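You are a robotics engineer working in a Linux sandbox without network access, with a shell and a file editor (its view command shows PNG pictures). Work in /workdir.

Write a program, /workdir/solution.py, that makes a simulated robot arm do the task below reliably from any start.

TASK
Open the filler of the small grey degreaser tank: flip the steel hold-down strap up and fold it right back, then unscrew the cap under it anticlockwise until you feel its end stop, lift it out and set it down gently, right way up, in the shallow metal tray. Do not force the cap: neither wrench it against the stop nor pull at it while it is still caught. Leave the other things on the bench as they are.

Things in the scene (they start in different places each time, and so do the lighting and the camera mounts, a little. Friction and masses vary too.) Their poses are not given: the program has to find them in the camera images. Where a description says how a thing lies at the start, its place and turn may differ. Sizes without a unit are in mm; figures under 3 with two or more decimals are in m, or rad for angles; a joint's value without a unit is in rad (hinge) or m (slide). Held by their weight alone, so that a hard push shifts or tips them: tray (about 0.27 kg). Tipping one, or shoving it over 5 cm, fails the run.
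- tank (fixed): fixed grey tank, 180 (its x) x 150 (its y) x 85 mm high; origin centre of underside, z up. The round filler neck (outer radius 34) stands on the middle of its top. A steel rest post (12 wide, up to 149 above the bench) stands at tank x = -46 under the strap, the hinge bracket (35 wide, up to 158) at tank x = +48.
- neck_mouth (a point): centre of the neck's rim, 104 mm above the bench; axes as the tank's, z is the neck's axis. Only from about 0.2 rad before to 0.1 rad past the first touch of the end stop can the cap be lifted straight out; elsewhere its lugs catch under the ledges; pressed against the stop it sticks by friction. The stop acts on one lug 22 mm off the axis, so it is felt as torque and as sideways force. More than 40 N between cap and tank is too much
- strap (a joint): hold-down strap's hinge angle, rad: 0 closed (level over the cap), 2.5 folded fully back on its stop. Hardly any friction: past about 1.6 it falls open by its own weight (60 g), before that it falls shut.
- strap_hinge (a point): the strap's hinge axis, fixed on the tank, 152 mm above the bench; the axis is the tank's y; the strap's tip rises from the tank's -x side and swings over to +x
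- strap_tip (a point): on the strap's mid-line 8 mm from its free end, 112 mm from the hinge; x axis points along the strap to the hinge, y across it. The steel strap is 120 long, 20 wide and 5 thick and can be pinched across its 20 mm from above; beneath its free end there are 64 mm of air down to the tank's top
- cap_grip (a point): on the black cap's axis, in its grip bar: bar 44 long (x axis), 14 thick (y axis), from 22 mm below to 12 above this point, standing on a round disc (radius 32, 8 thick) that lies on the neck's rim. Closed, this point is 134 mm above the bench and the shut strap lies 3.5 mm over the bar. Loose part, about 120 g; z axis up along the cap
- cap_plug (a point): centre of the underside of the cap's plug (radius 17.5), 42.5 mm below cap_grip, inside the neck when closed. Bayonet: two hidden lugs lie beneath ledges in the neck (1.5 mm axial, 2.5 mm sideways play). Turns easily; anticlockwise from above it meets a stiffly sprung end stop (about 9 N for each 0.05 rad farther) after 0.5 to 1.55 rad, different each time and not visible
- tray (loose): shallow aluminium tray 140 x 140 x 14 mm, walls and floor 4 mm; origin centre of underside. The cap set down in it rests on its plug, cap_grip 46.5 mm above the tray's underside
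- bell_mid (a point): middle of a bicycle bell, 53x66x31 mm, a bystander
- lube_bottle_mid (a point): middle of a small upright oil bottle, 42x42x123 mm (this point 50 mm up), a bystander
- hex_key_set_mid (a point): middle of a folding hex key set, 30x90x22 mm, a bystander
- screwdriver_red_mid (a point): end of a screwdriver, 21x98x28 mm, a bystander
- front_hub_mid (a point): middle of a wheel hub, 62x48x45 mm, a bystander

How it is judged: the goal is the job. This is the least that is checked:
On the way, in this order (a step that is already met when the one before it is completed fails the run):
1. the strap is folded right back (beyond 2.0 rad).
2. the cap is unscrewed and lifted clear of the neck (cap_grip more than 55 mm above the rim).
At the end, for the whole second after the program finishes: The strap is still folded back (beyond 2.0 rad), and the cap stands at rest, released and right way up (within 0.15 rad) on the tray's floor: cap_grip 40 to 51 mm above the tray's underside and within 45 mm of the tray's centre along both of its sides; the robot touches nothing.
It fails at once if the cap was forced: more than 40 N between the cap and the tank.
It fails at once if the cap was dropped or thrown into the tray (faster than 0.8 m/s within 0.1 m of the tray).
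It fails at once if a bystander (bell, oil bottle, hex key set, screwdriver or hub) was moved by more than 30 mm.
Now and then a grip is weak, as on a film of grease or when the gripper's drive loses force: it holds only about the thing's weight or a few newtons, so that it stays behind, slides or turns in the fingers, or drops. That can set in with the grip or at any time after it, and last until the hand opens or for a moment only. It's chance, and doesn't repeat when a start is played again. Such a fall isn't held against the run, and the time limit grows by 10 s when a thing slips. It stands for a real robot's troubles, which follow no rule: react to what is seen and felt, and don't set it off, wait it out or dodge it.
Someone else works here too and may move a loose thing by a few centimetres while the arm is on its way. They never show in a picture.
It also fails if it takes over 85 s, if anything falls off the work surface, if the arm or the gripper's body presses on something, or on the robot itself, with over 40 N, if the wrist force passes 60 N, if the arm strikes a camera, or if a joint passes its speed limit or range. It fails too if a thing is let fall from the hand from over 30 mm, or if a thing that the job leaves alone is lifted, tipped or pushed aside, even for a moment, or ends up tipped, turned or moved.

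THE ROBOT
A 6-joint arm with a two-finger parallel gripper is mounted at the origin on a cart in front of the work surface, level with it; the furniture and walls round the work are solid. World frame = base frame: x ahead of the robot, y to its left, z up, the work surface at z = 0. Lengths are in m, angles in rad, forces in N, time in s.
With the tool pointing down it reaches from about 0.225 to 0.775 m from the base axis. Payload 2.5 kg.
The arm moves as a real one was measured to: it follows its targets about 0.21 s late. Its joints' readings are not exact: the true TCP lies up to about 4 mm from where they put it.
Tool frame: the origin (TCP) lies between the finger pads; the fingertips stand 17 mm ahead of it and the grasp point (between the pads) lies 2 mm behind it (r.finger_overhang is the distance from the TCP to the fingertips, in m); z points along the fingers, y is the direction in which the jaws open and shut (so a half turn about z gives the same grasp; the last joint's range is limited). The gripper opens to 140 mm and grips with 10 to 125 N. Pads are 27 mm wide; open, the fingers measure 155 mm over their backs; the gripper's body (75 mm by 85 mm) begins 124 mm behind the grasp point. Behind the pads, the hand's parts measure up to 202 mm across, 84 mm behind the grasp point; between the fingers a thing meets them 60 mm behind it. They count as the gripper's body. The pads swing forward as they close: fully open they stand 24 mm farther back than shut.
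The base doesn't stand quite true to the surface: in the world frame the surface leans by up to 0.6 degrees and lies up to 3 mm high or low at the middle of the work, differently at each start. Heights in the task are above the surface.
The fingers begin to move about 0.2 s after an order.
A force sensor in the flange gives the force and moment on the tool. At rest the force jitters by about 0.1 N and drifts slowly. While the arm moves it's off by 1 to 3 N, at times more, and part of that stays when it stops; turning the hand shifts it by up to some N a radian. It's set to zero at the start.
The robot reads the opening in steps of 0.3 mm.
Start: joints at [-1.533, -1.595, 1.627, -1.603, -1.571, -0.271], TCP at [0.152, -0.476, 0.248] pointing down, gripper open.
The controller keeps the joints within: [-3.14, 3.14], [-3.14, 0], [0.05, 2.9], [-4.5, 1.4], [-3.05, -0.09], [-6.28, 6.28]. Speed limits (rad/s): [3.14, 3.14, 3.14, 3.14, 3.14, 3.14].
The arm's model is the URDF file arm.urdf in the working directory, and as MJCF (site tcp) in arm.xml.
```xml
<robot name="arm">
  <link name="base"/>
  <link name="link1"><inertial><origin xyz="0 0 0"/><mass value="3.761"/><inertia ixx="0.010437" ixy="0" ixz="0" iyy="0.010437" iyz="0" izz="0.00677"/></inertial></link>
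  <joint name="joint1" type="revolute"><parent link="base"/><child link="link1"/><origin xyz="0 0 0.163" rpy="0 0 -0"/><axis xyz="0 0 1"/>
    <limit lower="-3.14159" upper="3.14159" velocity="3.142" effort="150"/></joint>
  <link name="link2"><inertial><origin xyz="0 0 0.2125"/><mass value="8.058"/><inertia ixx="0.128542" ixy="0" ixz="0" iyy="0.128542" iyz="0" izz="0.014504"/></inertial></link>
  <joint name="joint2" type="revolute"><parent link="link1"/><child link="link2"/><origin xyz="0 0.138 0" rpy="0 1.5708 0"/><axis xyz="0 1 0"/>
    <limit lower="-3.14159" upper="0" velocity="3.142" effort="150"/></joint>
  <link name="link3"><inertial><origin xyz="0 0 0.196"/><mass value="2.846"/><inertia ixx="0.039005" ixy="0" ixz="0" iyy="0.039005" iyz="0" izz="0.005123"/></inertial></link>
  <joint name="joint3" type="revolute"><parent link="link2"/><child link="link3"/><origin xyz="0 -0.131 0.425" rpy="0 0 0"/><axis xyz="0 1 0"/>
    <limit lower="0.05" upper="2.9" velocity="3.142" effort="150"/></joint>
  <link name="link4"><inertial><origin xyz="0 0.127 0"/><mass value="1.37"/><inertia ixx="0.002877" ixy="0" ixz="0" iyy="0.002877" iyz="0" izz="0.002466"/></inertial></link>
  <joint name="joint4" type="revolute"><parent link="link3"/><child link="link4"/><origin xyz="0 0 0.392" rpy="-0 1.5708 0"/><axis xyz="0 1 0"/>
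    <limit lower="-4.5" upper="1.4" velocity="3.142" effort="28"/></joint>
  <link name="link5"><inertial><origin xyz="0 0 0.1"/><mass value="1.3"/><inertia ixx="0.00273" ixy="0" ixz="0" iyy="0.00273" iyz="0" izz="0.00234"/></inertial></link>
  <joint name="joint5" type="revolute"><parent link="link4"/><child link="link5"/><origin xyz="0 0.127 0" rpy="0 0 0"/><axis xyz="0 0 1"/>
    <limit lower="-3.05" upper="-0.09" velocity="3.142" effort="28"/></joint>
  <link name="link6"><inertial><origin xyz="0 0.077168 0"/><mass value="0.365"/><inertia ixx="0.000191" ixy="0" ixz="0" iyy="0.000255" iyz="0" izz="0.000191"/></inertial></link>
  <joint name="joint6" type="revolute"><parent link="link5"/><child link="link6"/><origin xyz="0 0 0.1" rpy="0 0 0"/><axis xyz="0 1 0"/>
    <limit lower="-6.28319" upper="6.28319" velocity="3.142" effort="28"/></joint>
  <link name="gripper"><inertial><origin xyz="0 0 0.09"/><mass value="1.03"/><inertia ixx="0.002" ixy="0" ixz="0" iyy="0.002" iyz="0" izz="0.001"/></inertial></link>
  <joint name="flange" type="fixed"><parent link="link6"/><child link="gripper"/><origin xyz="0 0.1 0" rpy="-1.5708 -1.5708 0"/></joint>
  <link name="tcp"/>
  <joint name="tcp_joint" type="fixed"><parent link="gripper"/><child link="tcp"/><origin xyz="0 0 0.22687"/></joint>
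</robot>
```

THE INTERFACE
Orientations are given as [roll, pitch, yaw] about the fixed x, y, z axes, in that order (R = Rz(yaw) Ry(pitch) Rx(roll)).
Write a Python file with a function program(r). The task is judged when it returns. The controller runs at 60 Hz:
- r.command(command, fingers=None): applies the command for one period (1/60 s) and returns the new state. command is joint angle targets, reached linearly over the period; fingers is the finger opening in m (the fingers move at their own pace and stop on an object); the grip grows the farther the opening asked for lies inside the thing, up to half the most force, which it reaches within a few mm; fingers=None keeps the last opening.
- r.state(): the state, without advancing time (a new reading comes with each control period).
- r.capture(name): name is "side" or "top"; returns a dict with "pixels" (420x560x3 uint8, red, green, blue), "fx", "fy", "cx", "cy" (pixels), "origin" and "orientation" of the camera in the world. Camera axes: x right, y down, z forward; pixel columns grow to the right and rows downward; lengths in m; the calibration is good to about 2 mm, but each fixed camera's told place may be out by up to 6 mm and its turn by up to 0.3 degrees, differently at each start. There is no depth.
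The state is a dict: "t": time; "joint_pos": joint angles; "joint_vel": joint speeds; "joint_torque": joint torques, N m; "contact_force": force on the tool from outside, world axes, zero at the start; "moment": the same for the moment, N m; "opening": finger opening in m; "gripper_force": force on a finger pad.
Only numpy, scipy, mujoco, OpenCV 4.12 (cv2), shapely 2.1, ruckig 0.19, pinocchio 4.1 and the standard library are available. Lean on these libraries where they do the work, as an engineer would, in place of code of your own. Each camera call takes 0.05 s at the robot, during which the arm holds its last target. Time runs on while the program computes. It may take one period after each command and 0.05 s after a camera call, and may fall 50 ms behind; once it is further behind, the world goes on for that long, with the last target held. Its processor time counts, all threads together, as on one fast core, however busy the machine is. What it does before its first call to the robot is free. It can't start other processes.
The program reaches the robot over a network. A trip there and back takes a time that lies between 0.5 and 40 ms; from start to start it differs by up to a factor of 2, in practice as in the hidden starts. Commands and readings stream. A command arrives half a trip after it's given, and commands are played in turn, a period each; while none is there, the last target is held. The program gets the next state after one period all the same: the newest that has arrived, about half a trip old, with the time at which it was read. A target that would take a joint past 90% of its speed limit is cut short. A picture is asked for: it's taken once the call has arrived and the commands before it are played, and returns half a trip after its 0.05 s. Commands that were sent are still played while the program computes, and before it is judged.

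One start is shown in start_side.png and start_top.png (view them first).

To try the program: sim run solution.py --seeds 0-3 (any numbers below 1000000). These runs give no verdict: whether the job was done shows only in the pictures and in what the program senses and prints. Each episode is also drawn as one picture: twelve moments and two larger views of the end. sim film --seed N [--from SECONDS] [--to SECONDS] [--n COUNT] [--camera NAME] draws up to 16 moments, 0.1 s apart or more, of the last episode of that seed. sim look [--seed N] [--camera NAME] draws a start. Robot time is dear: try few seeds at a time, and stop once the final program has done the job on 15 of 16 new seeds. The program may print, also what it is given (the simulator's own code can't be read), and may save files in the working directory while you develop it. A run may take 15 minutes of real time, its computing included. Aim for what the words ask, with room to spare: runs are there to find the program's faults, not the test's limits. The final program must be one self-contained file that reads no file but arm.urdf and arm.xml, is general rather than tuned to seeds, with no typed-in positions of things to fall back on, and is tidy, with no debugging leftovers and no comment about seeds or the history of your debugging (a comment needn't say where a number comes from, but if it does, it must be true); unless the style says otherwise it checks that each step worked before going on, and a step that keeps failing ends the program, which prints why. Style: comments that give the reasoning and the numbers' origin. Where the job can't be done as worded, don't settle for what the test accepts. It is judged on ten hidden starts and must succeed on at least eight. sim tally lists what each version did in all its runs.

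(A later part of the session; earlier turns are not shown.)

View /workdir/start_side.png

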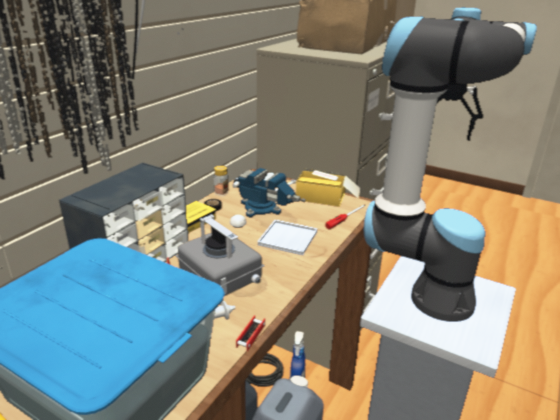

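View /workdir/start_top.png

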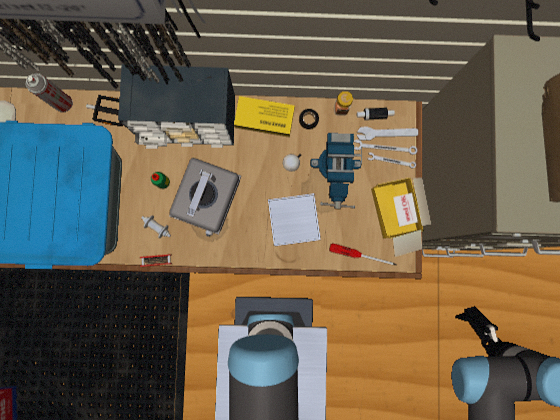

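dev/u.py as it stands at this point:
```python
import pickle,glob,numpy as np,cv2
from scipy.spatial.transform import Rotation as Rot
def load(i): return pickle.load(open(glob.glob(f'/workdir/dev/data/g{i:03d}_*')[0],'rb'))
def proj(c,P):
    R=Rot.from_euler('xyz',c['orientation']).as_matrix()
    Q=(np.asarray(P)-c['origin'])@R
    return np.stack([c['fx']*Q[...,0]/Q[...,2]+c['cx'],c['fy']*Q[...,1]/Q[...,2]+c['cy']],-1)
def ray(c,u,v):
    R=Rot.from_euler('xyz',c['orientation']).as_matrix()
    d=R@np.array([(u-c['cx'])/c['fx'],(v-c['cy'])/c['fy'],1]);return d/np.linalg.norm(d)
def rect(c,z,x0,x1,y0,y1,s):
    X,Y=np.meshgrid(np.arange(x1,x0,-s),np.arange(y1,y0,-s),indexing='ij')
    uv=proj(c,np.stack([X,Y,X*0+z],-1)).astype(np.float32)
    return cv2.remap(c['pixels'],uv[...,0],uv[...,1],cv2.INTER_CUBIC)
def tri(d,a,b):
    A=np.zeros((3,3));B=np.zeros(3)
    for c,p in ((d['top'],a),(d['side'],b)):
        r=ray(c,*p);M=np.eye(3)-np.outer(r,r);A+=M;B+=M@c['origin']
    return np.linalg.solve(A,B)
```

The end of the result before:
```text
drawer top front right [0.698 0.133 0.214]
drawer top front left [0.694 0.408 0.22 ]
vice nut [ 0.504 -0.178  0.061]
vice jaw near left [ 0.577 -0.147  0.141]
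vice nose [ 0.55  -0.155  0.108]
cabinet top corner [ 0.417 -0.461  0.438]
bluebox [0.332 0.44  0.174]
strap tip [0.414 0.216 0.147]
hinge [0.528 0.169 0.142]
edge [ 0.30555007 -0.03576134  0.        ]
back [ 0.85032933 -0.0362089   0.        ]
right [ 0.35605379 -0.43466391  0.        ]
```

```bash
cd /workdir/dev; cat > vis.py <<'E'
import cv2
import numpy as np
from scipy.optimize import minimize
from scipy.spatial.transform import Rotation

cv2.setNumThreads(1)
TANK_HALF = (0.090, 0.075)
TANK_TOP = 0.085
COLLAR_R = 0.038
HINGE_X, HINGE_Z = 0.048, 0.152
STRAP_LEN, STRAP_W = 0.120, 0.020
TRAY_HALF, TRAY_RIM = 0.070, 0.014
REACH = (0.225, 0.775)

def rot_z(a):
    c, s = np.cos(a), np.sin(a)
    return np.array([[c, -s, 0], [s, c, 0], [0, 0, 1.0]])

def place(pose, pts):
    """Points of a thing standing on the bench at pose (x, y, yaw), in the world."""
    return np.asarray(pts) @ rot_z(pose[2]).T + [pose[0], pose[1], 0]

class View:
    def __init__(self, shot):
        self.rgb = shot["pixels"].astype(np.float32)
        self.origin = np.asarray(shot["origin"], float)
        self.R = Rotation.from_euler("xyz", shot["orientation"]).as_matrix()
        self.f = np.array([shot["fx"], shot["fy"]])
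        self.c = np.array([shot["cx"], shot["cy"]])
        self.log = np.log(cv2.GaussianBlur(self.rgb, (0, 0), 0.6) + 10)
        self.grey = self.log.mean(2)
        self.white = self.log.min(2)

    def project(self, pts):
        q = (np.asarray(pts) - self.origin) @ self.R
        return q[..., :2] / q[..., 2:] * self.f + self.c

    def sample(self, image, pts):
        uv = self.project(pts).astype(np.float32)
        out = cv2.remap(image, uv.reshape(-1, uv.shape[-2], 2), None, cv2.INTER_LINEAR, borderMode=cv2.BORDER_REPLICATE)
        return out.reshape(uv.shape[:-1] + image.shape[2:])

def bench_grid(z, step):
    x, y = np.meshgrid(np.arange(0.15, 0.85, step), np.arange(-0.55, 0.55, step), indexing="ij")
    return np.stack([x, y, np.full_like(x, z)], -1)

def segment(a, b, z, n):
    """n points from a to b at height z, and the unit normal on their right."""
    xy = np.linspace(a, b, n)
    d = (xy[-1] - xy[0]) / np.linalg.norm(xy[-1] - xy[0])
    return np.c_[xy, np.full(n, z)], np.tile([d[1], -d[0], 0], (n, 1))

def join(parts):
    return tuple(np.vstack(p) for p in zip(*parts))

def rectangle(hx, hy, z, inset, n):
    a, b = hx - inset, hy - inset
    return join([segment((-a, -hy), (a, -hy), z, n), segment((hx, -b), (hx, b), z, n),
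                 segment((a, hy), (-a, hy), z, n), segment((-hx, b), (-hx, -b), z, n)])

def contrast(view, image, pose, edge, gap):
    """Inside minus outside across each point of an edge."""
    pts, out = edge
    v = view.sample(image, place(pose, np.stack([pts - gap * out, pts + gap * out])))
    return v[0] - v[1]

def refine(score, pose, size=(0.003, 0.003, 0.04)):
    size = np.asarray(size)
    n = len(size)
    res = minimize(lambda u: -score(pose + u * size), np.zeros(n), method="Nelder-Mead",
                   options=dict(initial_simplex=np.vstack([np.zeros(n), np.eye(n)]), xatol=0.03, fatol=1e-3))
    return pose + res.x * size, -res.fun

def peaks(score, count, radius):
    score = score.copy()
    for _ in range(count):
        i, j = np.unravel_index(np.argmax(score), score.shape)
        yield i, j
        cv2.circle(score, (int(j), int(i)), radius, -1e9, -1)

_a = np.r_[np.linspace(0.7, np.pi - 0.7, 12), -np.linspace(0.7, np.pi - 0.7, 12)]
_n = np.c_[np.cos(_a), np.sin(_a), 0 * _a]
COLLAR = (_n * COLLAR_R + [0, 0, TANK_TOP], _n)
_w, _z, _end = STRAP_W / 2, HINGE_Z + 0.002, HINGE_X - STRAP_LEN
STRAP_SIDES = join([segment((-0.028, -_w), (0.028, -_w), _z, 10), segment((0.028, _w), (-0.028, _w), _z, 10)])
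OUTLINE = rectangle(*TANK_HALF, TANK_TOP - 0.012, 0.02, 14)
TRAY_EDGE = rectangle(TRAY_HALF, TRAY_HALF, TRAY_RIM, 0.008, 16)

def tank_score(view, pose, gap):
    collar = -contrast(view, view.grey, pose, COLLAR, gap)
    strap = contrast(view, view.grey, pose, STRAP_SIDES, gap)
    outline = np.linalg.norm(contrast(view, view.log, pose, OUTLINE, gap), axis=1)
    return np.tanh(collar / 0.8).mean() + np.tanh(strap / 1.2).mean() + np.tanh(outline / 0.8).mean()

def find_tank(view):
    step = 0.004
    grid = bench_grid(0.10, step)
    plan = view.sample(view.grey, grid)
    d = np.hypot(*np.mgrid[-15:16, -15:16]) * step
    disc, ring = 1.0 * (d < COLLAR_R - step), 1.0 * ((d > COLLAR_R + step) & (d < 0.06))
    dark = cv2.morphologyEx(plan, cv2.MORPH_OPEN, cv2.getStructuringElement(cv2.MORPH_ELLIPSE, (9, 9)))
    blob = cv2.filter2D(dark, -1, ring / ring.sum() - disc / disc.sum())
    rad = np.hypot(grid[..., 0], grid[..., 1])
    blob[(rad < REACH[0]) | (rad > REACH[1])] = -1e9
    fits = []
    for i, j in peaks(blob, 8, 10):
        poses = [np.array([*grid[i, j, :2], a]) for a in np.arange(-np.pi / 2, np.pi / 2, 0.15)]
        pose = max(poses, key=lambda p: tank_score(view, p, 0.006))
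        fits.append(refine(lambda p: tank_score(view, p, 0.005), pose, (0.005, 0.005, 0.08)))
    fits.sort(key=lambda f: -f[1])
    pose, score = refine(lambda p: tank_score(view, p, 0.0025), fits[0][0])
    tipe = join([segment((_end + 0.002, -_w), (_end + 0.014, -_w), _z, 5), segment((_end + 0.014, _w), (_end + 0.002, _w), _z, 5)])
    ends = [np.linalg.norm(contrast(view, view.log, pose + [0, 0, a], tipe, 0.003), axis=1).mean() for a in (0, np.pi)]
    return pose, score, fits[0][1], fits[1][1], ends

def tray_score(view, pose, gap):
    return np.tanh(contrast(view, view.white, pose, TRAY_EDGE, gap) / 0.5).mean()

def find_tray(view, tank):
    step = 0.005
    grid = bench_grid(TRAY_RIM, step)
    plan = view.sample(view.white, grid)
    k = np.stack([*np.mgrid[-24:25, -24:25] * step, np.zeros((49, 49))], -1)
    angles = np.arange(-np.pi / 4, np.pi / 4, np.pi / 18)
    maps = []
    for a in angles:
        d = np.abs(k @ rot_z(a)).max(-1)
        t = (d < TRAY_HALF).astype(np.float32); m = d < TRAY_HALF + 0.015
        t = np.where(m, t / t.sum() - (1 - t) / (m.sum() - t.sum()), 0)
        maps.append(cv2.filter2D(plan, -1, t))
    best, which = np.max(maps, 0), np.argmax(maps, 0)
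    rad = np.hypot(grid[..., 0], grid[..., 1])
    best[(rad < REACH[0]) | (rad > REACH[1]) | (np.linalg.norm(grid[..., :2] - tank[:2], axis=-1) < 0.12)] = -1e9
    fits = [refine(lambda p: tray_score(view, p, 0.006), np.array([*grid[i, j, :2], angles[which[i, j]]])) for i, j in peaks(best, 3, 14)]
    fits.sort(key=lambda f: -f[1])
    return *refine(lambda p: tray_score(view, p, 0.003), fits[0][0]), fits[0][1], fits[1][1]
E
cat > t1.py <<'E'
from u import *; from vis import *; import time
np.set_printoptions(precision=3,suppress=True,linewidth=200)
ims=[]
for i in range(22):
    d=load(i);t=time.process_time();v=View(d['top']);r=find_tank(v);s=find_tray(v,r[0]);t=time.process_time()-t
    r2=find_tank(View(d['top2']))
    print(i,r[0],np.array(r[1:4]),np.array(r[4]),(r2[0]-r[0])*1000,'|',s[0],np.array(s[1:]),round(t,2))
    S=5;im=cv2.resize(d['top']['pixels'][...,::-1],None,fx=S,fy=S,interpolation=cv2.INTER_CUBIC)
    for pose,e in ((r[0],COLLAR),(r[0],STRAP_SIDES),(r[0],OUTLINE),(s[0],TRAY_EDGE),(r[0],segment((-.072,.01),(-.072,-.01),.154,4))):
        for p in v.project(place(pose,e[0])): cv2.circle(im,tuple(np.round((p+.5)*S-.5).astype(int).tolist()),1,(0,0,255),-1)
    c=((v.project(place(r[0],[0,0,.1]))+.5)*S).astype(int)
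    ims.append(im[c[1]-220:c[1]+220,c[0]-200:c[0]+650])
cv2.imwrite('/tmp/a.png',np.vstack([np.hstack(ims[k:k+2]) for k in (0,2,10,16)]))
E
python t1.py
```

View /tmp/a.png

```text
0 [ 0.482  0.19  -0.396] [1.551 2.012 0.805] [0.315 0.024] [-0.038  0.067  3.649] | [ 0.484 -0.073  0.213] [0.834 0.91  0.435] 0.23
1 [0.491 0.132 0.354] [1.647 2.075 0.874] [0.114 0.025] [-0.103 -0.108 -2.07 ] | [ 0.415 -0.085 -0.102] [0.765 0.845 0.707] 0.24
2 [ 0.457  0.175 -0.218] [1.466 1.842 0.885] [0.229 0.018] [ 0.02   0.046 -8.862] | [ 0.512 -0.378  0.262] [0.643 0.769 0.727] 0.23
3 [0.415 0.244 0.04 ] [1.483 1.944 0.839] [0.126 0.018] [ 0.262 -0.111 -5.934] | [ 0.473  0.006 -0.039] [0.795 0.868 0.644] 0.15
4 [ 0.521  0.162 -0.335] [1.468 1.896 0.808] [0.167 0.025] [-0.016 -0.279  2.957] | [ 0.511 -0.047 -0.038] [0.753 0.849 0.388] 0.14
5 [ 0.457  0.244 -0.314] [1.528 1.927 0.914] [0.2   0.013] [  0.457   0.503 -22.739] | [ 0.415 -0.069 -0.043] [0.796 0.834 0.792] 0.12
6 [ 0.473  0.133 -0.098] [1.311 1.716 0.77 ] [0.113 0.013] [ -0.928   0.857 -38.178] | [ 0.435 -0.165 -0.28 ] [0.655 0.763 0.568] 0.18
7 [ 0.53   0.119 -0.213] [1.446 1.857 0.911] [0.206 0.025] [-0.469  0.149  3.698] | [ 0.399 -0.158 -0.144] [0.756 0.823 0.795] 0.2
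8 [0.482 0.176 0.23 ] [1.523 1.95  0.954] [0.272 0.016] [-0.536 -0.033  8.103] | [ 0.444 -0.065 -0.19 ] [0.795 0.866 0.691] 0.19
9 [0.498 0.206 0.178] [1.566 1.974 0.968] [0.259 0.023] [-0.266 -0.042  1.716] | [ 0.511 -0.015 -0.298] [0.723 0.803 0.736] 0.22
10 [ 0.444  0.159 -0.287] [1.396 1.783 0.81 ] [0.146 0.022] [ 0.219 -0.096 -1.822] | [ 0.476 -0.061  0.046] [0.789 0.866 0.581] 0.19
11 [ 0.503  0.194 -0.379] [1.602 2.041 1.026] [0.392 0.016] [  0.276   0.416 -17.489] | [ 0.43  -0.074  0.101] [0.778 0.851 0.477] 0.22
12 [ 0.519  0.172 -0.284] [1.559 1.966 1.009] [0.111 0.018] [-0.147 -0.015  1.011] | [ 0.438 -0.012 -0.239] [0.802 0.871 0.741] 0.24
13 [ 0.536  0.212 -0.219] [1.261 1.681 0.767] [0.121 0.029] [ 1.307  0.577 29.965] | [ 0.528  0.018 -0.251] [0.716 0.802 0.624] 0.22
14 [ 0.443  0.163 -0.42 ] [1.256 1.688 0.852] [0.114 0.013] [-0.341  0.212  2.154] | [ 0.467 -0.076  0.164] [0.668 0.739 0.657] 0.22
15 [0.475 0.179 0.289] [1.642 2.067 0.786] [0.154 0.023] [-0.104  0.005  1.954] | [ 0.432 -0.016  0.094] [0.779 0.848 0.638] 0.2
16 [ 0.537  0.064 -0.116] [1.534 1.97  1.141] [0.137 0.021] [ 0.362 -0.145 -6.252] | [ 0.431 -0.178 -0.196] [0.608 0.74  0.736] 0.25
17 [ 0.476  0.085 -0.111] [1.336 1.731 0.942] [0.215 0.019] [0.381 0.046 1.453] | [ 0.407 -0.129 -0.252] [0.751 0.813 0.615] 0.21
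18 [ 0.513  0.119 -0.334] [1.661 2.069 0.91 ] [0.17  0.009] [-0.205  0.057 -1.657] | [ 0.459 -0.184  0.24 ] [0.763 0.855 0.364] 0.22
19 [0.47  0.194 0.275] [1.395 1.731 0.86 ] [0.18 0.03] [ 0.137 -0.012  1.018] | [ 0.507 -0.012 -0.241] [0.763 0.832 0.706] 0.22
20 [0.462 0.18  0.011] [1.685 2.082 0.785] [0.422 0.021] [0.091 0.1   5.8  ] | [ 0.458 -0.17  -0.122] [0.713 0.829 0.523] 0.18
21 [ 0.489  0.097 -0.36 ] [1.207 1.633 0.847] [0.143 0.015] [  0.63   -0.211 -10.25 ] | [ 0.518 -0.374  0.291] [0.556 0.763 0.715] 0.13
```

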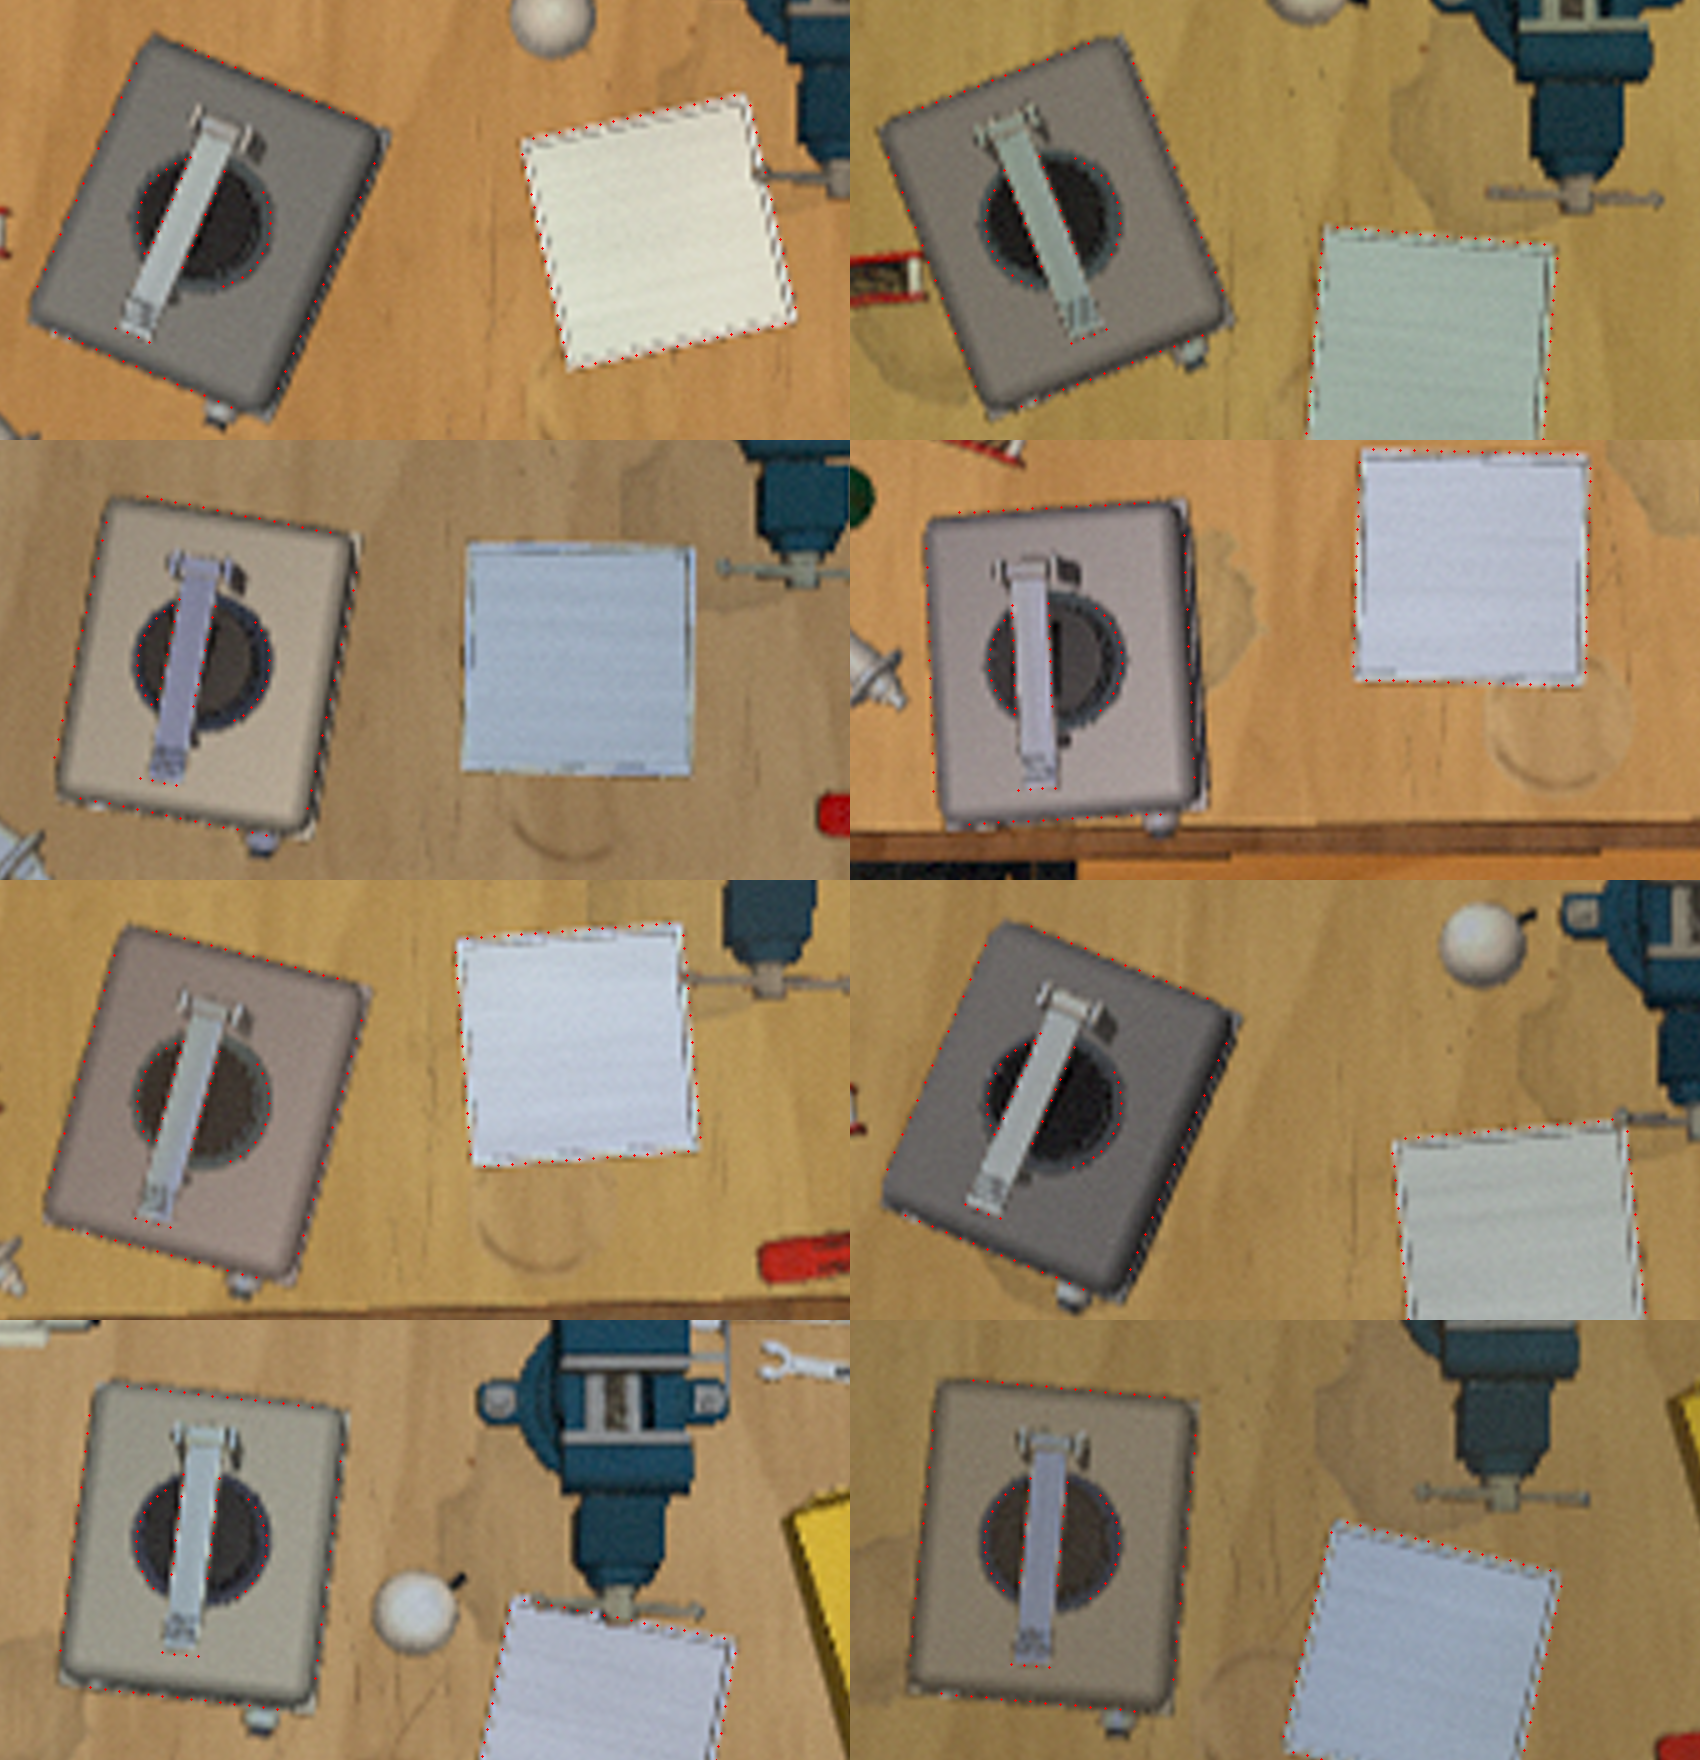

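```bash
cd /workdir/dev; python - <<'E'
import re
s=open('vis.py').read()
s=s.replace("OUTLINE = rectangle(*TANK_HALF, TANK_TOP - 0.012, 0.02, 14)","OUTLINE = rectangle(TANK_HALF[0]-0.005,TANK_HALF[1]-0.005, TANK_TOP - 0.003, 0.012, 50)")
s=s.replace("outline = np.linalg.norm(contrast(view, view.log, pose, OUTLINE, gap), axis=1)","outline = contrast(view, view.grey, pose, OUTLINE, gap)")
s=s.replace("np.tanh(outline / 0.8).mean()","2*np.tanh(outline / 0.5).mean()")
s=s.replace("COLLAR_R = 0.038","COLLAR_R = 0.039").replace("_z, 10)","_z, 24)").replace("0.7, 12)","0.7, 24)")
s=s.replace("""    return np.tanh(contrast(view, view.white, pose, TRAY_EDGE, gap) / 0.5).mean()
""","""    floor = view.sample(view.log, place(pose, TRAY_FLOOR))
    plain = np.exp(-np.square((floor - np.median(floor, 0)) / 0.15).mean(1)).mean()
    return np.tanh(contrast(view, view.white, pose, TRAY_EDGE, gap) / 0.5).mean() * plain
""")
s=s.replace("def tank_score","TRAY_FLOOR = np.array([(x, y, 0.004) for x in np.linspace(-.055,.055,9) for y in np.linspace(-.055,.055,9)])\ndef tank_score")
s=s.replace("peaks(best, 3, 14)","peaks(best, 5, 14)").replace("fatol=1e-3","fatol=1e-4")
open('vis.py','w').write(s)
E
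python t1.py
```

```text
0 [ 0.482  0.19  -0.391] [1.717 2.011 0.655] [0.314 0.026] [ 0.053  0.004 -1.656] | [ 0.484 -0.073  0.213] [0.824 0.898 0.396] 0.31
1 [0.491 0.132 0.356] [1.706 1.951 0.735] [0.113 0.025] [-0.008 -0.017  1.966] | [ 0.415 -0.085 -0.102] [0.761 0.841 0.243] 0.32
2 [ 0.457  0.174 -0.178] [2.19  2.623 0.928] [0.361 0.018] [0.012 0.036 0.685] | [ 0.462 -0.045 -0.043] [0.67  0.723 0.352] 0.28
3 [0.415 0.243 0.07 ] [1.947 2.353 0.676] [0.172 0.013] [-0.027 -0.027 -1.617] | [ 0.473  0.006 -0.04 ] [0.79  0.863 0.244] 0.38
4 [ 0.52   0.162 -0.333] [1.927 2.354 0.841] [0.162 0.021] [ 0.137 -0.079  1.588] | [ 0.511 -0.046 -0.041] [0.748 0.845 0.313] 0.35
5 [ 0.456  0.243 -0.344] [2.095 2.434 0.771] [0.201 0.02 ] [ 0.057 -0.098 -0.167] | [ 0.415 -0.069 -0.042] [0.792 0.83  0.264] 0.24
6 [ 0.473  0.133 -0.102] [1.781 2.251 0.7  ] [0.124 0.013] [-0.116  0.042  2.068] | [ 0.435 -0.165 -0.284] [0.651 0.759 0.303] 0.21
7 [ 0.532  0.119 -0.218] [2.037 2.451 0.722] [0.233 0.022] [-0.007 -0.057 -0.611] | [ 0.399 -0.158 -0.142] [0.751 0.819 0.307] 0.2
8 [0.483 0.176 0.229] [2.216 2.697 0.848] [0.3   0.015] [-0.035  0.086  0.144] | [ 0.444 -0.065 -0.19 ] [0.789 0.86  0.252] 0.19
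9 [0.5   0.206 0.216] [2.291 2.814 0.787] [0.264 0.02 ] [ 0.023 -0.07  -0.255] | [ 0.511 -0.015 -0.299] [0.72  0.799 0.257] 0.31
10 [ 0.444  0.159 -0.284] [1.599 1.926 0.688] [0.148 0.021] [-0.014 -0.02   1.858] | [ 0.476 -0.061  0.048] [0.78  0.856 0.31 ] 0.34
11 [ 0.503  0.194 -0.382] [1.581 1.84  0.762] [0.403 0.015] [-0.142 -0.023  1.138] | [ 0.43  -0.074  0.098] [0.773 0.846 0.438] 0.34
12 [ 0.518  0.171 -0.261] [1.986 2.356 0.963] [0.135 0.016] [0.094 0.061 2.923] | [ 0.438 -0.012 -0.24 ] [0.796 0.865 0.249] 0.38
13 [ 0.537  0.211 -0.193] [1.697 2.077 1.055] [0.141 0.021] [ 0.001  0.014 -3.166] | [ 0.527  0.018 -0.251] [0.713 0.8   0.225] 0.34
14 [ 0.442  0.163 -0.368] [1.969 2.432 0.639] [0.177 0.023] [0.029 0.007 0.368] | [ 0.467 -0.076  0.165] [0.659 0.737 0.244] 0.35
15 [0.475 0.178 0.288] [1.85  2.13  0.993] [0.146 0.023] [-0.002 -0.03  -0.14 ] | [ 0.432 -0.016  0.089] [0.769 0.838 0.323] 0.39
16 [ 0.539  0.064 -0.128] [2.003 2.453 1.135] [0.162 0.018] [ 0.017 -0.068  2.452] | [ 0.431 -0.178 -0.198] [0.6   0.731 0.281] 0.37
17 [ 0.476  0.085 -0.112] [1.671 2.033 0.862] [0.217 0.019] [ 0.045 -0.019  0.466] | [ 0.407 -0.129 -0.25 ] [0.747 0.808 0.363] 0.3
18 [ 0.512  0.119 -0.336] [1.863 2.182 1.059] [0.171 0.011] [ 0.042 -0.083  0.5  ] | [ 0.459 -0.184  0.239] [0.71  0.802 0.216] 0.34
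19 [0.469 0.193 0.281] [1.704 2.005 0.833] [0.185 0.035] [-0.04  -0.006  0.152] | [ 0.507 -0.012 -0.241] [0.759 0.826 0.325] 0.35
20 [0.462 0.179 0.02 ] [1.528 1.624 0.711] [0.419 0.031] [-0.171 -0.022 -0.165] | [ 0.459 -0.17  -0.125] [0.64  0.749 0.415] 0.22
21 [ 0.491  0.096 -0.332] [1.686 2.163 0.762] [0.2   0.009] [0.135 0.01  0.159] | [ 0.468 -0.192  0.296] [0.563 0.664 0.328] 0.2
```

```bash
cd /workdir/dev; cat > mot.py <<'E'
import mujoco
DT = 1 / 60
DOWN = np.diag([1.0, -1.0, -1.0])

class Failure(Exception):
    pass

def ease(u):
    return u ** 3 * (10 - 15 * u + 6 * u * u)

class Arm:
    def __init__(self, robot):
        self.robot = robot
        self.model = mujoco.MjModel.from_xml_path("arm.xml")
        self.data = mujoco.MjData(self.model)
        self.log = [robot.state()]
        self.q = np.array(self.log[0]["joint_pos"])
        self.p, self.R = self.fk(self.q)
        self.fingers = self.log[0]["opening"]

    def fk(self, q):
        self.data.qpos[:] = q
        mujoco.mj_kinematics(self.model, self.data)
        return self.data.site_xpos[0].copy(), self.data.site_xmat[0].reshape(3, 3).copy()

    def ik(self, p, R, q):
        J = np.zeros((6, 6))
        for _ in range(20):
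            p0, R0 = self.fk(q)
            err = np.r_[p - p0, Rotation.from_matrix(R @ R0.T).as_rotvec()]
            if np.abs(err).max() < 1e-5:
                return q
            mujoco.mj_comPos(self.model, self.data)
            mujoco.mj_jacSite(self.model, self.data, J[:3], J[3:], 0)
            q = q + np.clip(np.linalg.solve(J, err), -0.3, 0.3)
        raise Failure("a pose is out of the arm's reach")

    def step(self, p=None, R=None):
        self.p = self.p if p is None else np.array(p)
        self.R = self.R if R is None else R
        self.q = self.ik(self.p, self.R, self.q)
        self.log.append(self.robot.command(self.q, self.fingers))

    def wait(self, seconds):
        for _ in range(round(seconds / DT)):
            self.step()

    def read(self, key, n=3):
        return np.mean([s[key] for s in self.log[-n:]], 0)

    def pose(self):
        return self.fk(self.log[-1]["joint_pos"])

    def move(self, p, R=None, speed=0.25, turn=1.2):
        p0, R0 = self.p, self.R
        w = Rotation.from_matrix((R0 if R is None else R) @ R0.T).as_rotvec()
        T = 0.3 + max(np.linalg.norm(p - p0) / speed, np.linalg.norm(w) / turn)
        for u in ease(np.linspace(0, 1, round(T / DT) + 1)[1:]):
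            self.step(p0 + u * (p - p0), Rotation.from_rotvec(u * w).as_matrix() @ R0)

    def touch(self, direction, reach, speed=0.006, level=3.0):
        self.wait(0.45)
        zero, start = self.read("contact_force", 6), self.p
        for s in np.arange(0, reach, speed * DT):
            self.step(start + s * direction)
            if (zero - self.read("contact_force", 2)) @ direction > level:
                hit = self.pose()[0]
                self.step(hit - 0.001 * direction)
                self.move(hit - 0.004 * direction)
                return hit
        return None
E
cat > rec.py <<'E'

import pickle as _pk, time as _tm
class _Rec:
    def __init__(s, r): s.r=r; s.rows=[]; s.shots=[]
    def state(s): return s.r.state()
    def command(s,q,fingers=None):
        st=s.r.command(q,fingers); s.rows.append((np.array(q),fingers,st)); return st
    def capture(s,n):
        c=s.r.capture(n); s.shots.append((n,s.r.state(),c))
        return c
    def __getattr__(s,k): return getattr(s.r,k)
_inner=program
def program(r):
    w=_Rec(r)
    try: _inner(w)
    finally:
        o=w.shots[0][2]['origin']; name="/workdir/dev/logs/%d_%d.pkl"%(round(o[0]*1e4),round(o[2]*1e4))
        _pk.dump((w.rows,w.shots),open(name,"wb")); print("log",name)
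E
mkdir -p logs; cat > e1.py <<'E'
def program(r):
    np.set_printoptions(precision=4,suppress=True)
    v=View(r.capture("top")); tank=find_tank(v)[0]
    arm=Arm(r); print(tank, np.arctan2(arm.R[1,0],arm.R[0,0]))
    A=rot_z(tank[2]); R=A@DOWN
    if R[:,0]@arm.R[:,0]<0: R=rot_z(np.pi)@R
    arm.fingers=0.05
    arm.move(place(tank,[-.062,0,.2]),R,speed=0.33)
    arm.move(place(tank,[-.062,0,.156]),speed=.1)
    a=arm.touch(A[:,1],.03); op=arm.read("opening")
    b=arm.touch(-A[:,1],.04)
    la,lb=[(x-[*tank[:2],0])@A for x in (a,b)]
    print(la,lb,op,"width",op-(la[1]-lb[1]))
    y=(la[1]+lb[1])/2
    arm.move(place(tank,[-.102,y,.156]),speed=.1)
    arm.fingers=0.0; arm.wait(.7)
    c=arm.touch(A[:,0],.035); lc=(c-[*tank[:2],0])@A; print(lc)
    x=lc[0]+.0135+.072
    tank[:2]=place(tank,[x,y,0])[:2]
    arm.fingers=.035; arm.wait(.6)
    arm.move(place(tank,[-.062,0,.156]),speed=.1)
    arm.wait(.3)
    for f in np.linspace(.025,.019,30): arm.fingers=f; arm.step()
    arm.wait(.7)
    print(arm.log[-1])
    for a in ease(np.linspace(0,1,240))*2.3:
        arm.step(place(tank,[HINGE_X-.11*np.cos(a),0,.156+.11*np.sin(a)]))
    arm.wait(.4); r.capture("side")
    arm.fingers=.04; arm.wait(.8)
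    arm.move(arm.p+[0,0,.03])
    arm.move(place(tank,[0,0,.2]));arm.wait(.3)
    r.capture("side");r.capture("top")
    arm.move(np.array([.15,-.35,.25]),speed=.33);arm.wait(.3)
    r.capture("side");r.capture("top")
E
cat vis.py mot.py e1.py rec.py > x.py; cd ..; time sim run dev/x.py --seeds 0
```

```text
seed 0: ran (30.37 s, 0.16 s of it while the program computed)
  peaks (forces smoothed over 0.04 s; joint_speed as a share of its limit): {'wrist_N': 5.07, 'joint_speed': 0.54}
  printed:
    [ 0.4817  0.19   -0.3912] -1.2620003267939275
    [-0.062   0.0118  0.1559] [-0.062  -0.0187  0.156 ] 0.0501 width 0.01960188115148951
    [-0.0875 -0.0035  0.156 ]
    {'t': 19.4667, 'joint_pos': array([ 0.1763, -1.6325,  1.9017, -1.8401, -1.5709,  0.5677]), 'joint_vel': array([ 0.0001,  0.0002, -0.0002, -0.    , -0.0005, -0.0007]), 'joint_torque': array([  0.0739, -19.8241, -22.7628,  -2.7786,   0.0748,  -0.1469]), 'contact_force': array([-8.2478, -2.514 ,  0.7994]), 'moment': array([-0.2026,  0.4545, -0.1193]), 'gripper_force': 12.209026515483856, 'opening': 0.0195}
    log /workdir/dev/logs/3686_14231.pkl
seed 0 drawn, picture: /workdir/pics/film_23_0.png
1 run

real	0m51.734s
user	0m0.040s
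sys	0m0.016s
```

View /workdir/pics/film_23_0.png

```bash
cd /workdir/dev; python -c "import matplotlib" ; cat > pl.py <<'E'
import sys,pickle,numpy as np,cv2,mujoco
m=mujoco.MjModel.from_xml_path('/workdir/arm.xml');d=mujoco.MjData(m)
def fk(q):
    d.qpos[:]=q;mujoco.mj_kinematics(m,d);R=d.site_xmat[0].reshape(3,3);return np.r_[d.site_xpos[0],np.arctan2(R[1,0],R[0,0])]
def get(f):
    rows,shots=pickle.load(open(f,'rb'))
    g=lambda k:np.array([r[2][k] for r in rows])
    return dict(t=g('t'),cmd=np.array([fk(r[0]) for r in rows]),p=np.array([fk(r[2]['joint_pos']) for r in rows]),F=g('contact_force'),M=g('moment'),o=g('opening'),g=g('gripper_force'),f=np.array([r[1] for r in rows],float),shots=shots)
def plot(L,t0,t1,out='/tmp/p.png'):
    k=(L['t']>=t0)&(L['t']<=t1);t=L['t'][k];W,H=1500,190
    P=L['p'][k];C=L['cmd'][k]
    pan=[('F',L['F'][k]),('M',L['M'][k]),('pos mm',1e3*(np.c_[P[:,:3],C[:,:3]]-np.tile(P[0,:3],2))),('yaw',np.unwrap(np.c_[P[:,3],C[:,3]],axis=0)),('open',1e3*np.c_[L['o'][k],L['f'][k]]),('grip',L['g'][k][:,None])]
    ims=[]
    for n,Y in pan:
        im=np.full((H,W,3),255,np.uint8);lo,hi=np.nanmin(Y),np.nanmax(Y)+1e-9
        X=lambda t:60+(t-t0)/(t1-t0)*(W-70);V=lambda y:H-15-(y-lo)/(hi-lo)*(H-25)
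        for y in np.linspace(lo,hi,5): cv2.line(im,(60,int(V(y))),(W,int(V(y))),(225,)*3);cv2.putText(im,'%.3g'%y,(0,int(V(y))+4),0,.4,(0,0,0))
        for x in np.arange(np.ceil(t0),t1,1 if t1-t0<40 else 2): cv2.line(im,(int(X(x)),0),(int(X(x)),H),(225,)*3);cv2.putText(im,'%d'%x,(int(X(x)),H-2),0,.4,(0,0,0))
        for j in range(Y.shape[1]): cv2.polylines(im,[np.c_[X(t),V(Y[:,j])].astype(np.int32)],False,[(0,0,255),(0,160,0),(255,0,0),(170,170,255),(150,220,150),(255,190,170)][j],1,cv2.LINE_AA)
        cv2.putText(im,n,(70,15),0,.5,(0,0,0));ims.append(im)
    cv2.imwrite(out,np.vstack(ims))
if __name__=='__main__': plot(get(sys.argv[1]),float(sys.argv[2]),float(sys.argv[3]),*sys.argv[4:])
E
python pl.py logs/3686_14231.pkl 0 30.5
python -c "
from pl import *
L=get('logs/3686_14231.pkl')
S=[s[2]['pixels'][...,::-1] for s in L['shots']]
z=lambda a:cv2.resize(a,None,fx=4,fy=4,interpolation=cv2.INTER_CUBIC)
cv2.imwrite('/tmp/a.png',np.vstack([np.hstack([z(S[i][150:300,170:320]) for i in (1,2,4)]),np.hstack([z(S[i][140:290,170:395]) for i in (3,5)])]))"
```

View /tmp/p.png

View /tmp/a.png

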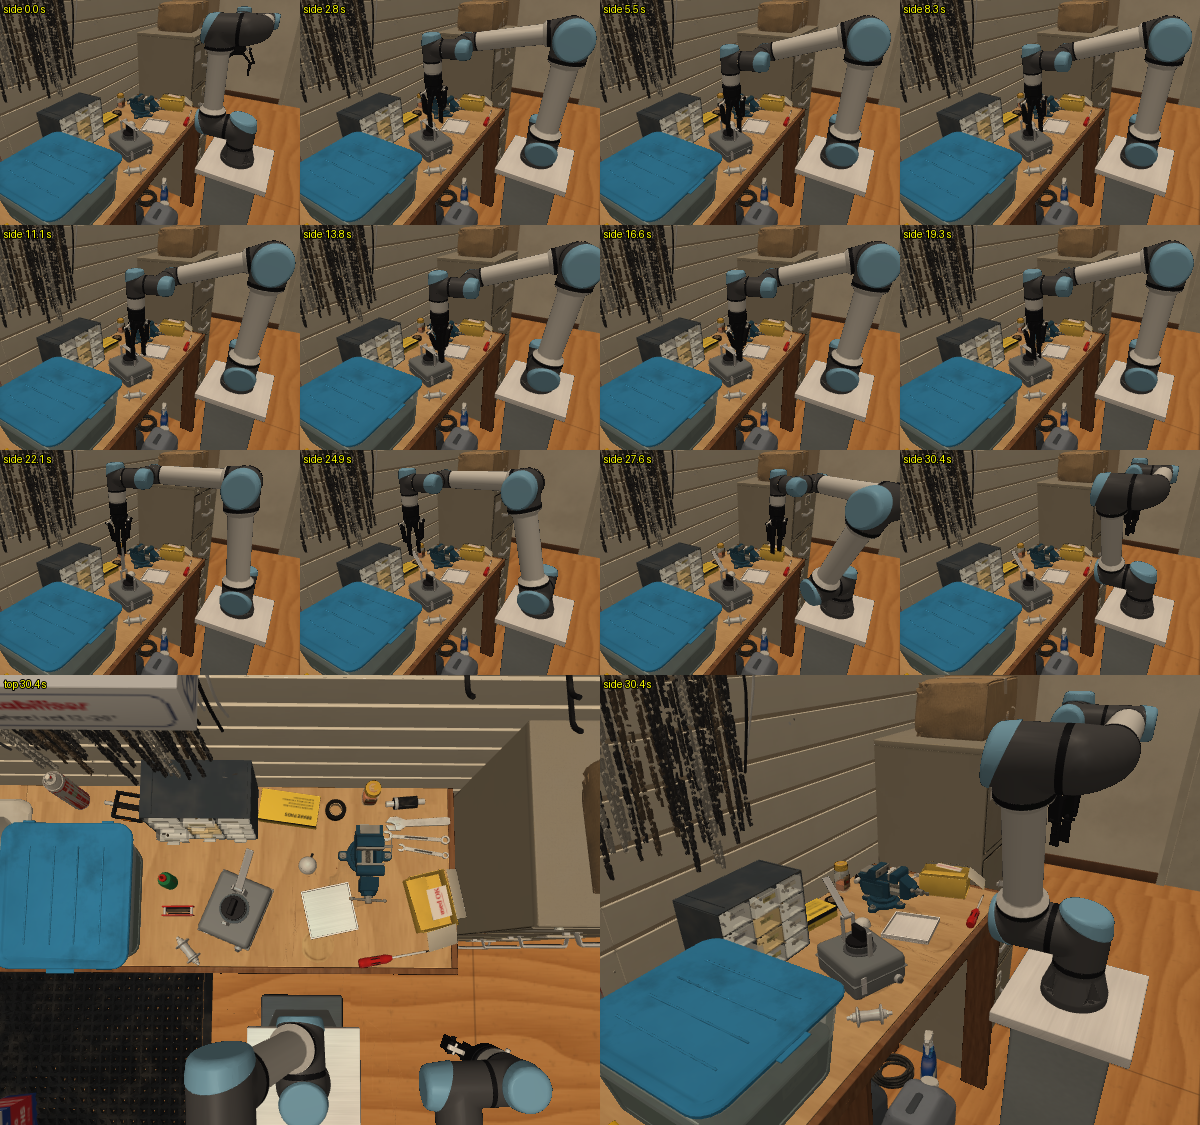

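```text
Traceback (most recent call last):
  File "<string>", line 1, in <module>
    import matplotlib
ModuleNotFoundError: No module named 'matplotlib'
```

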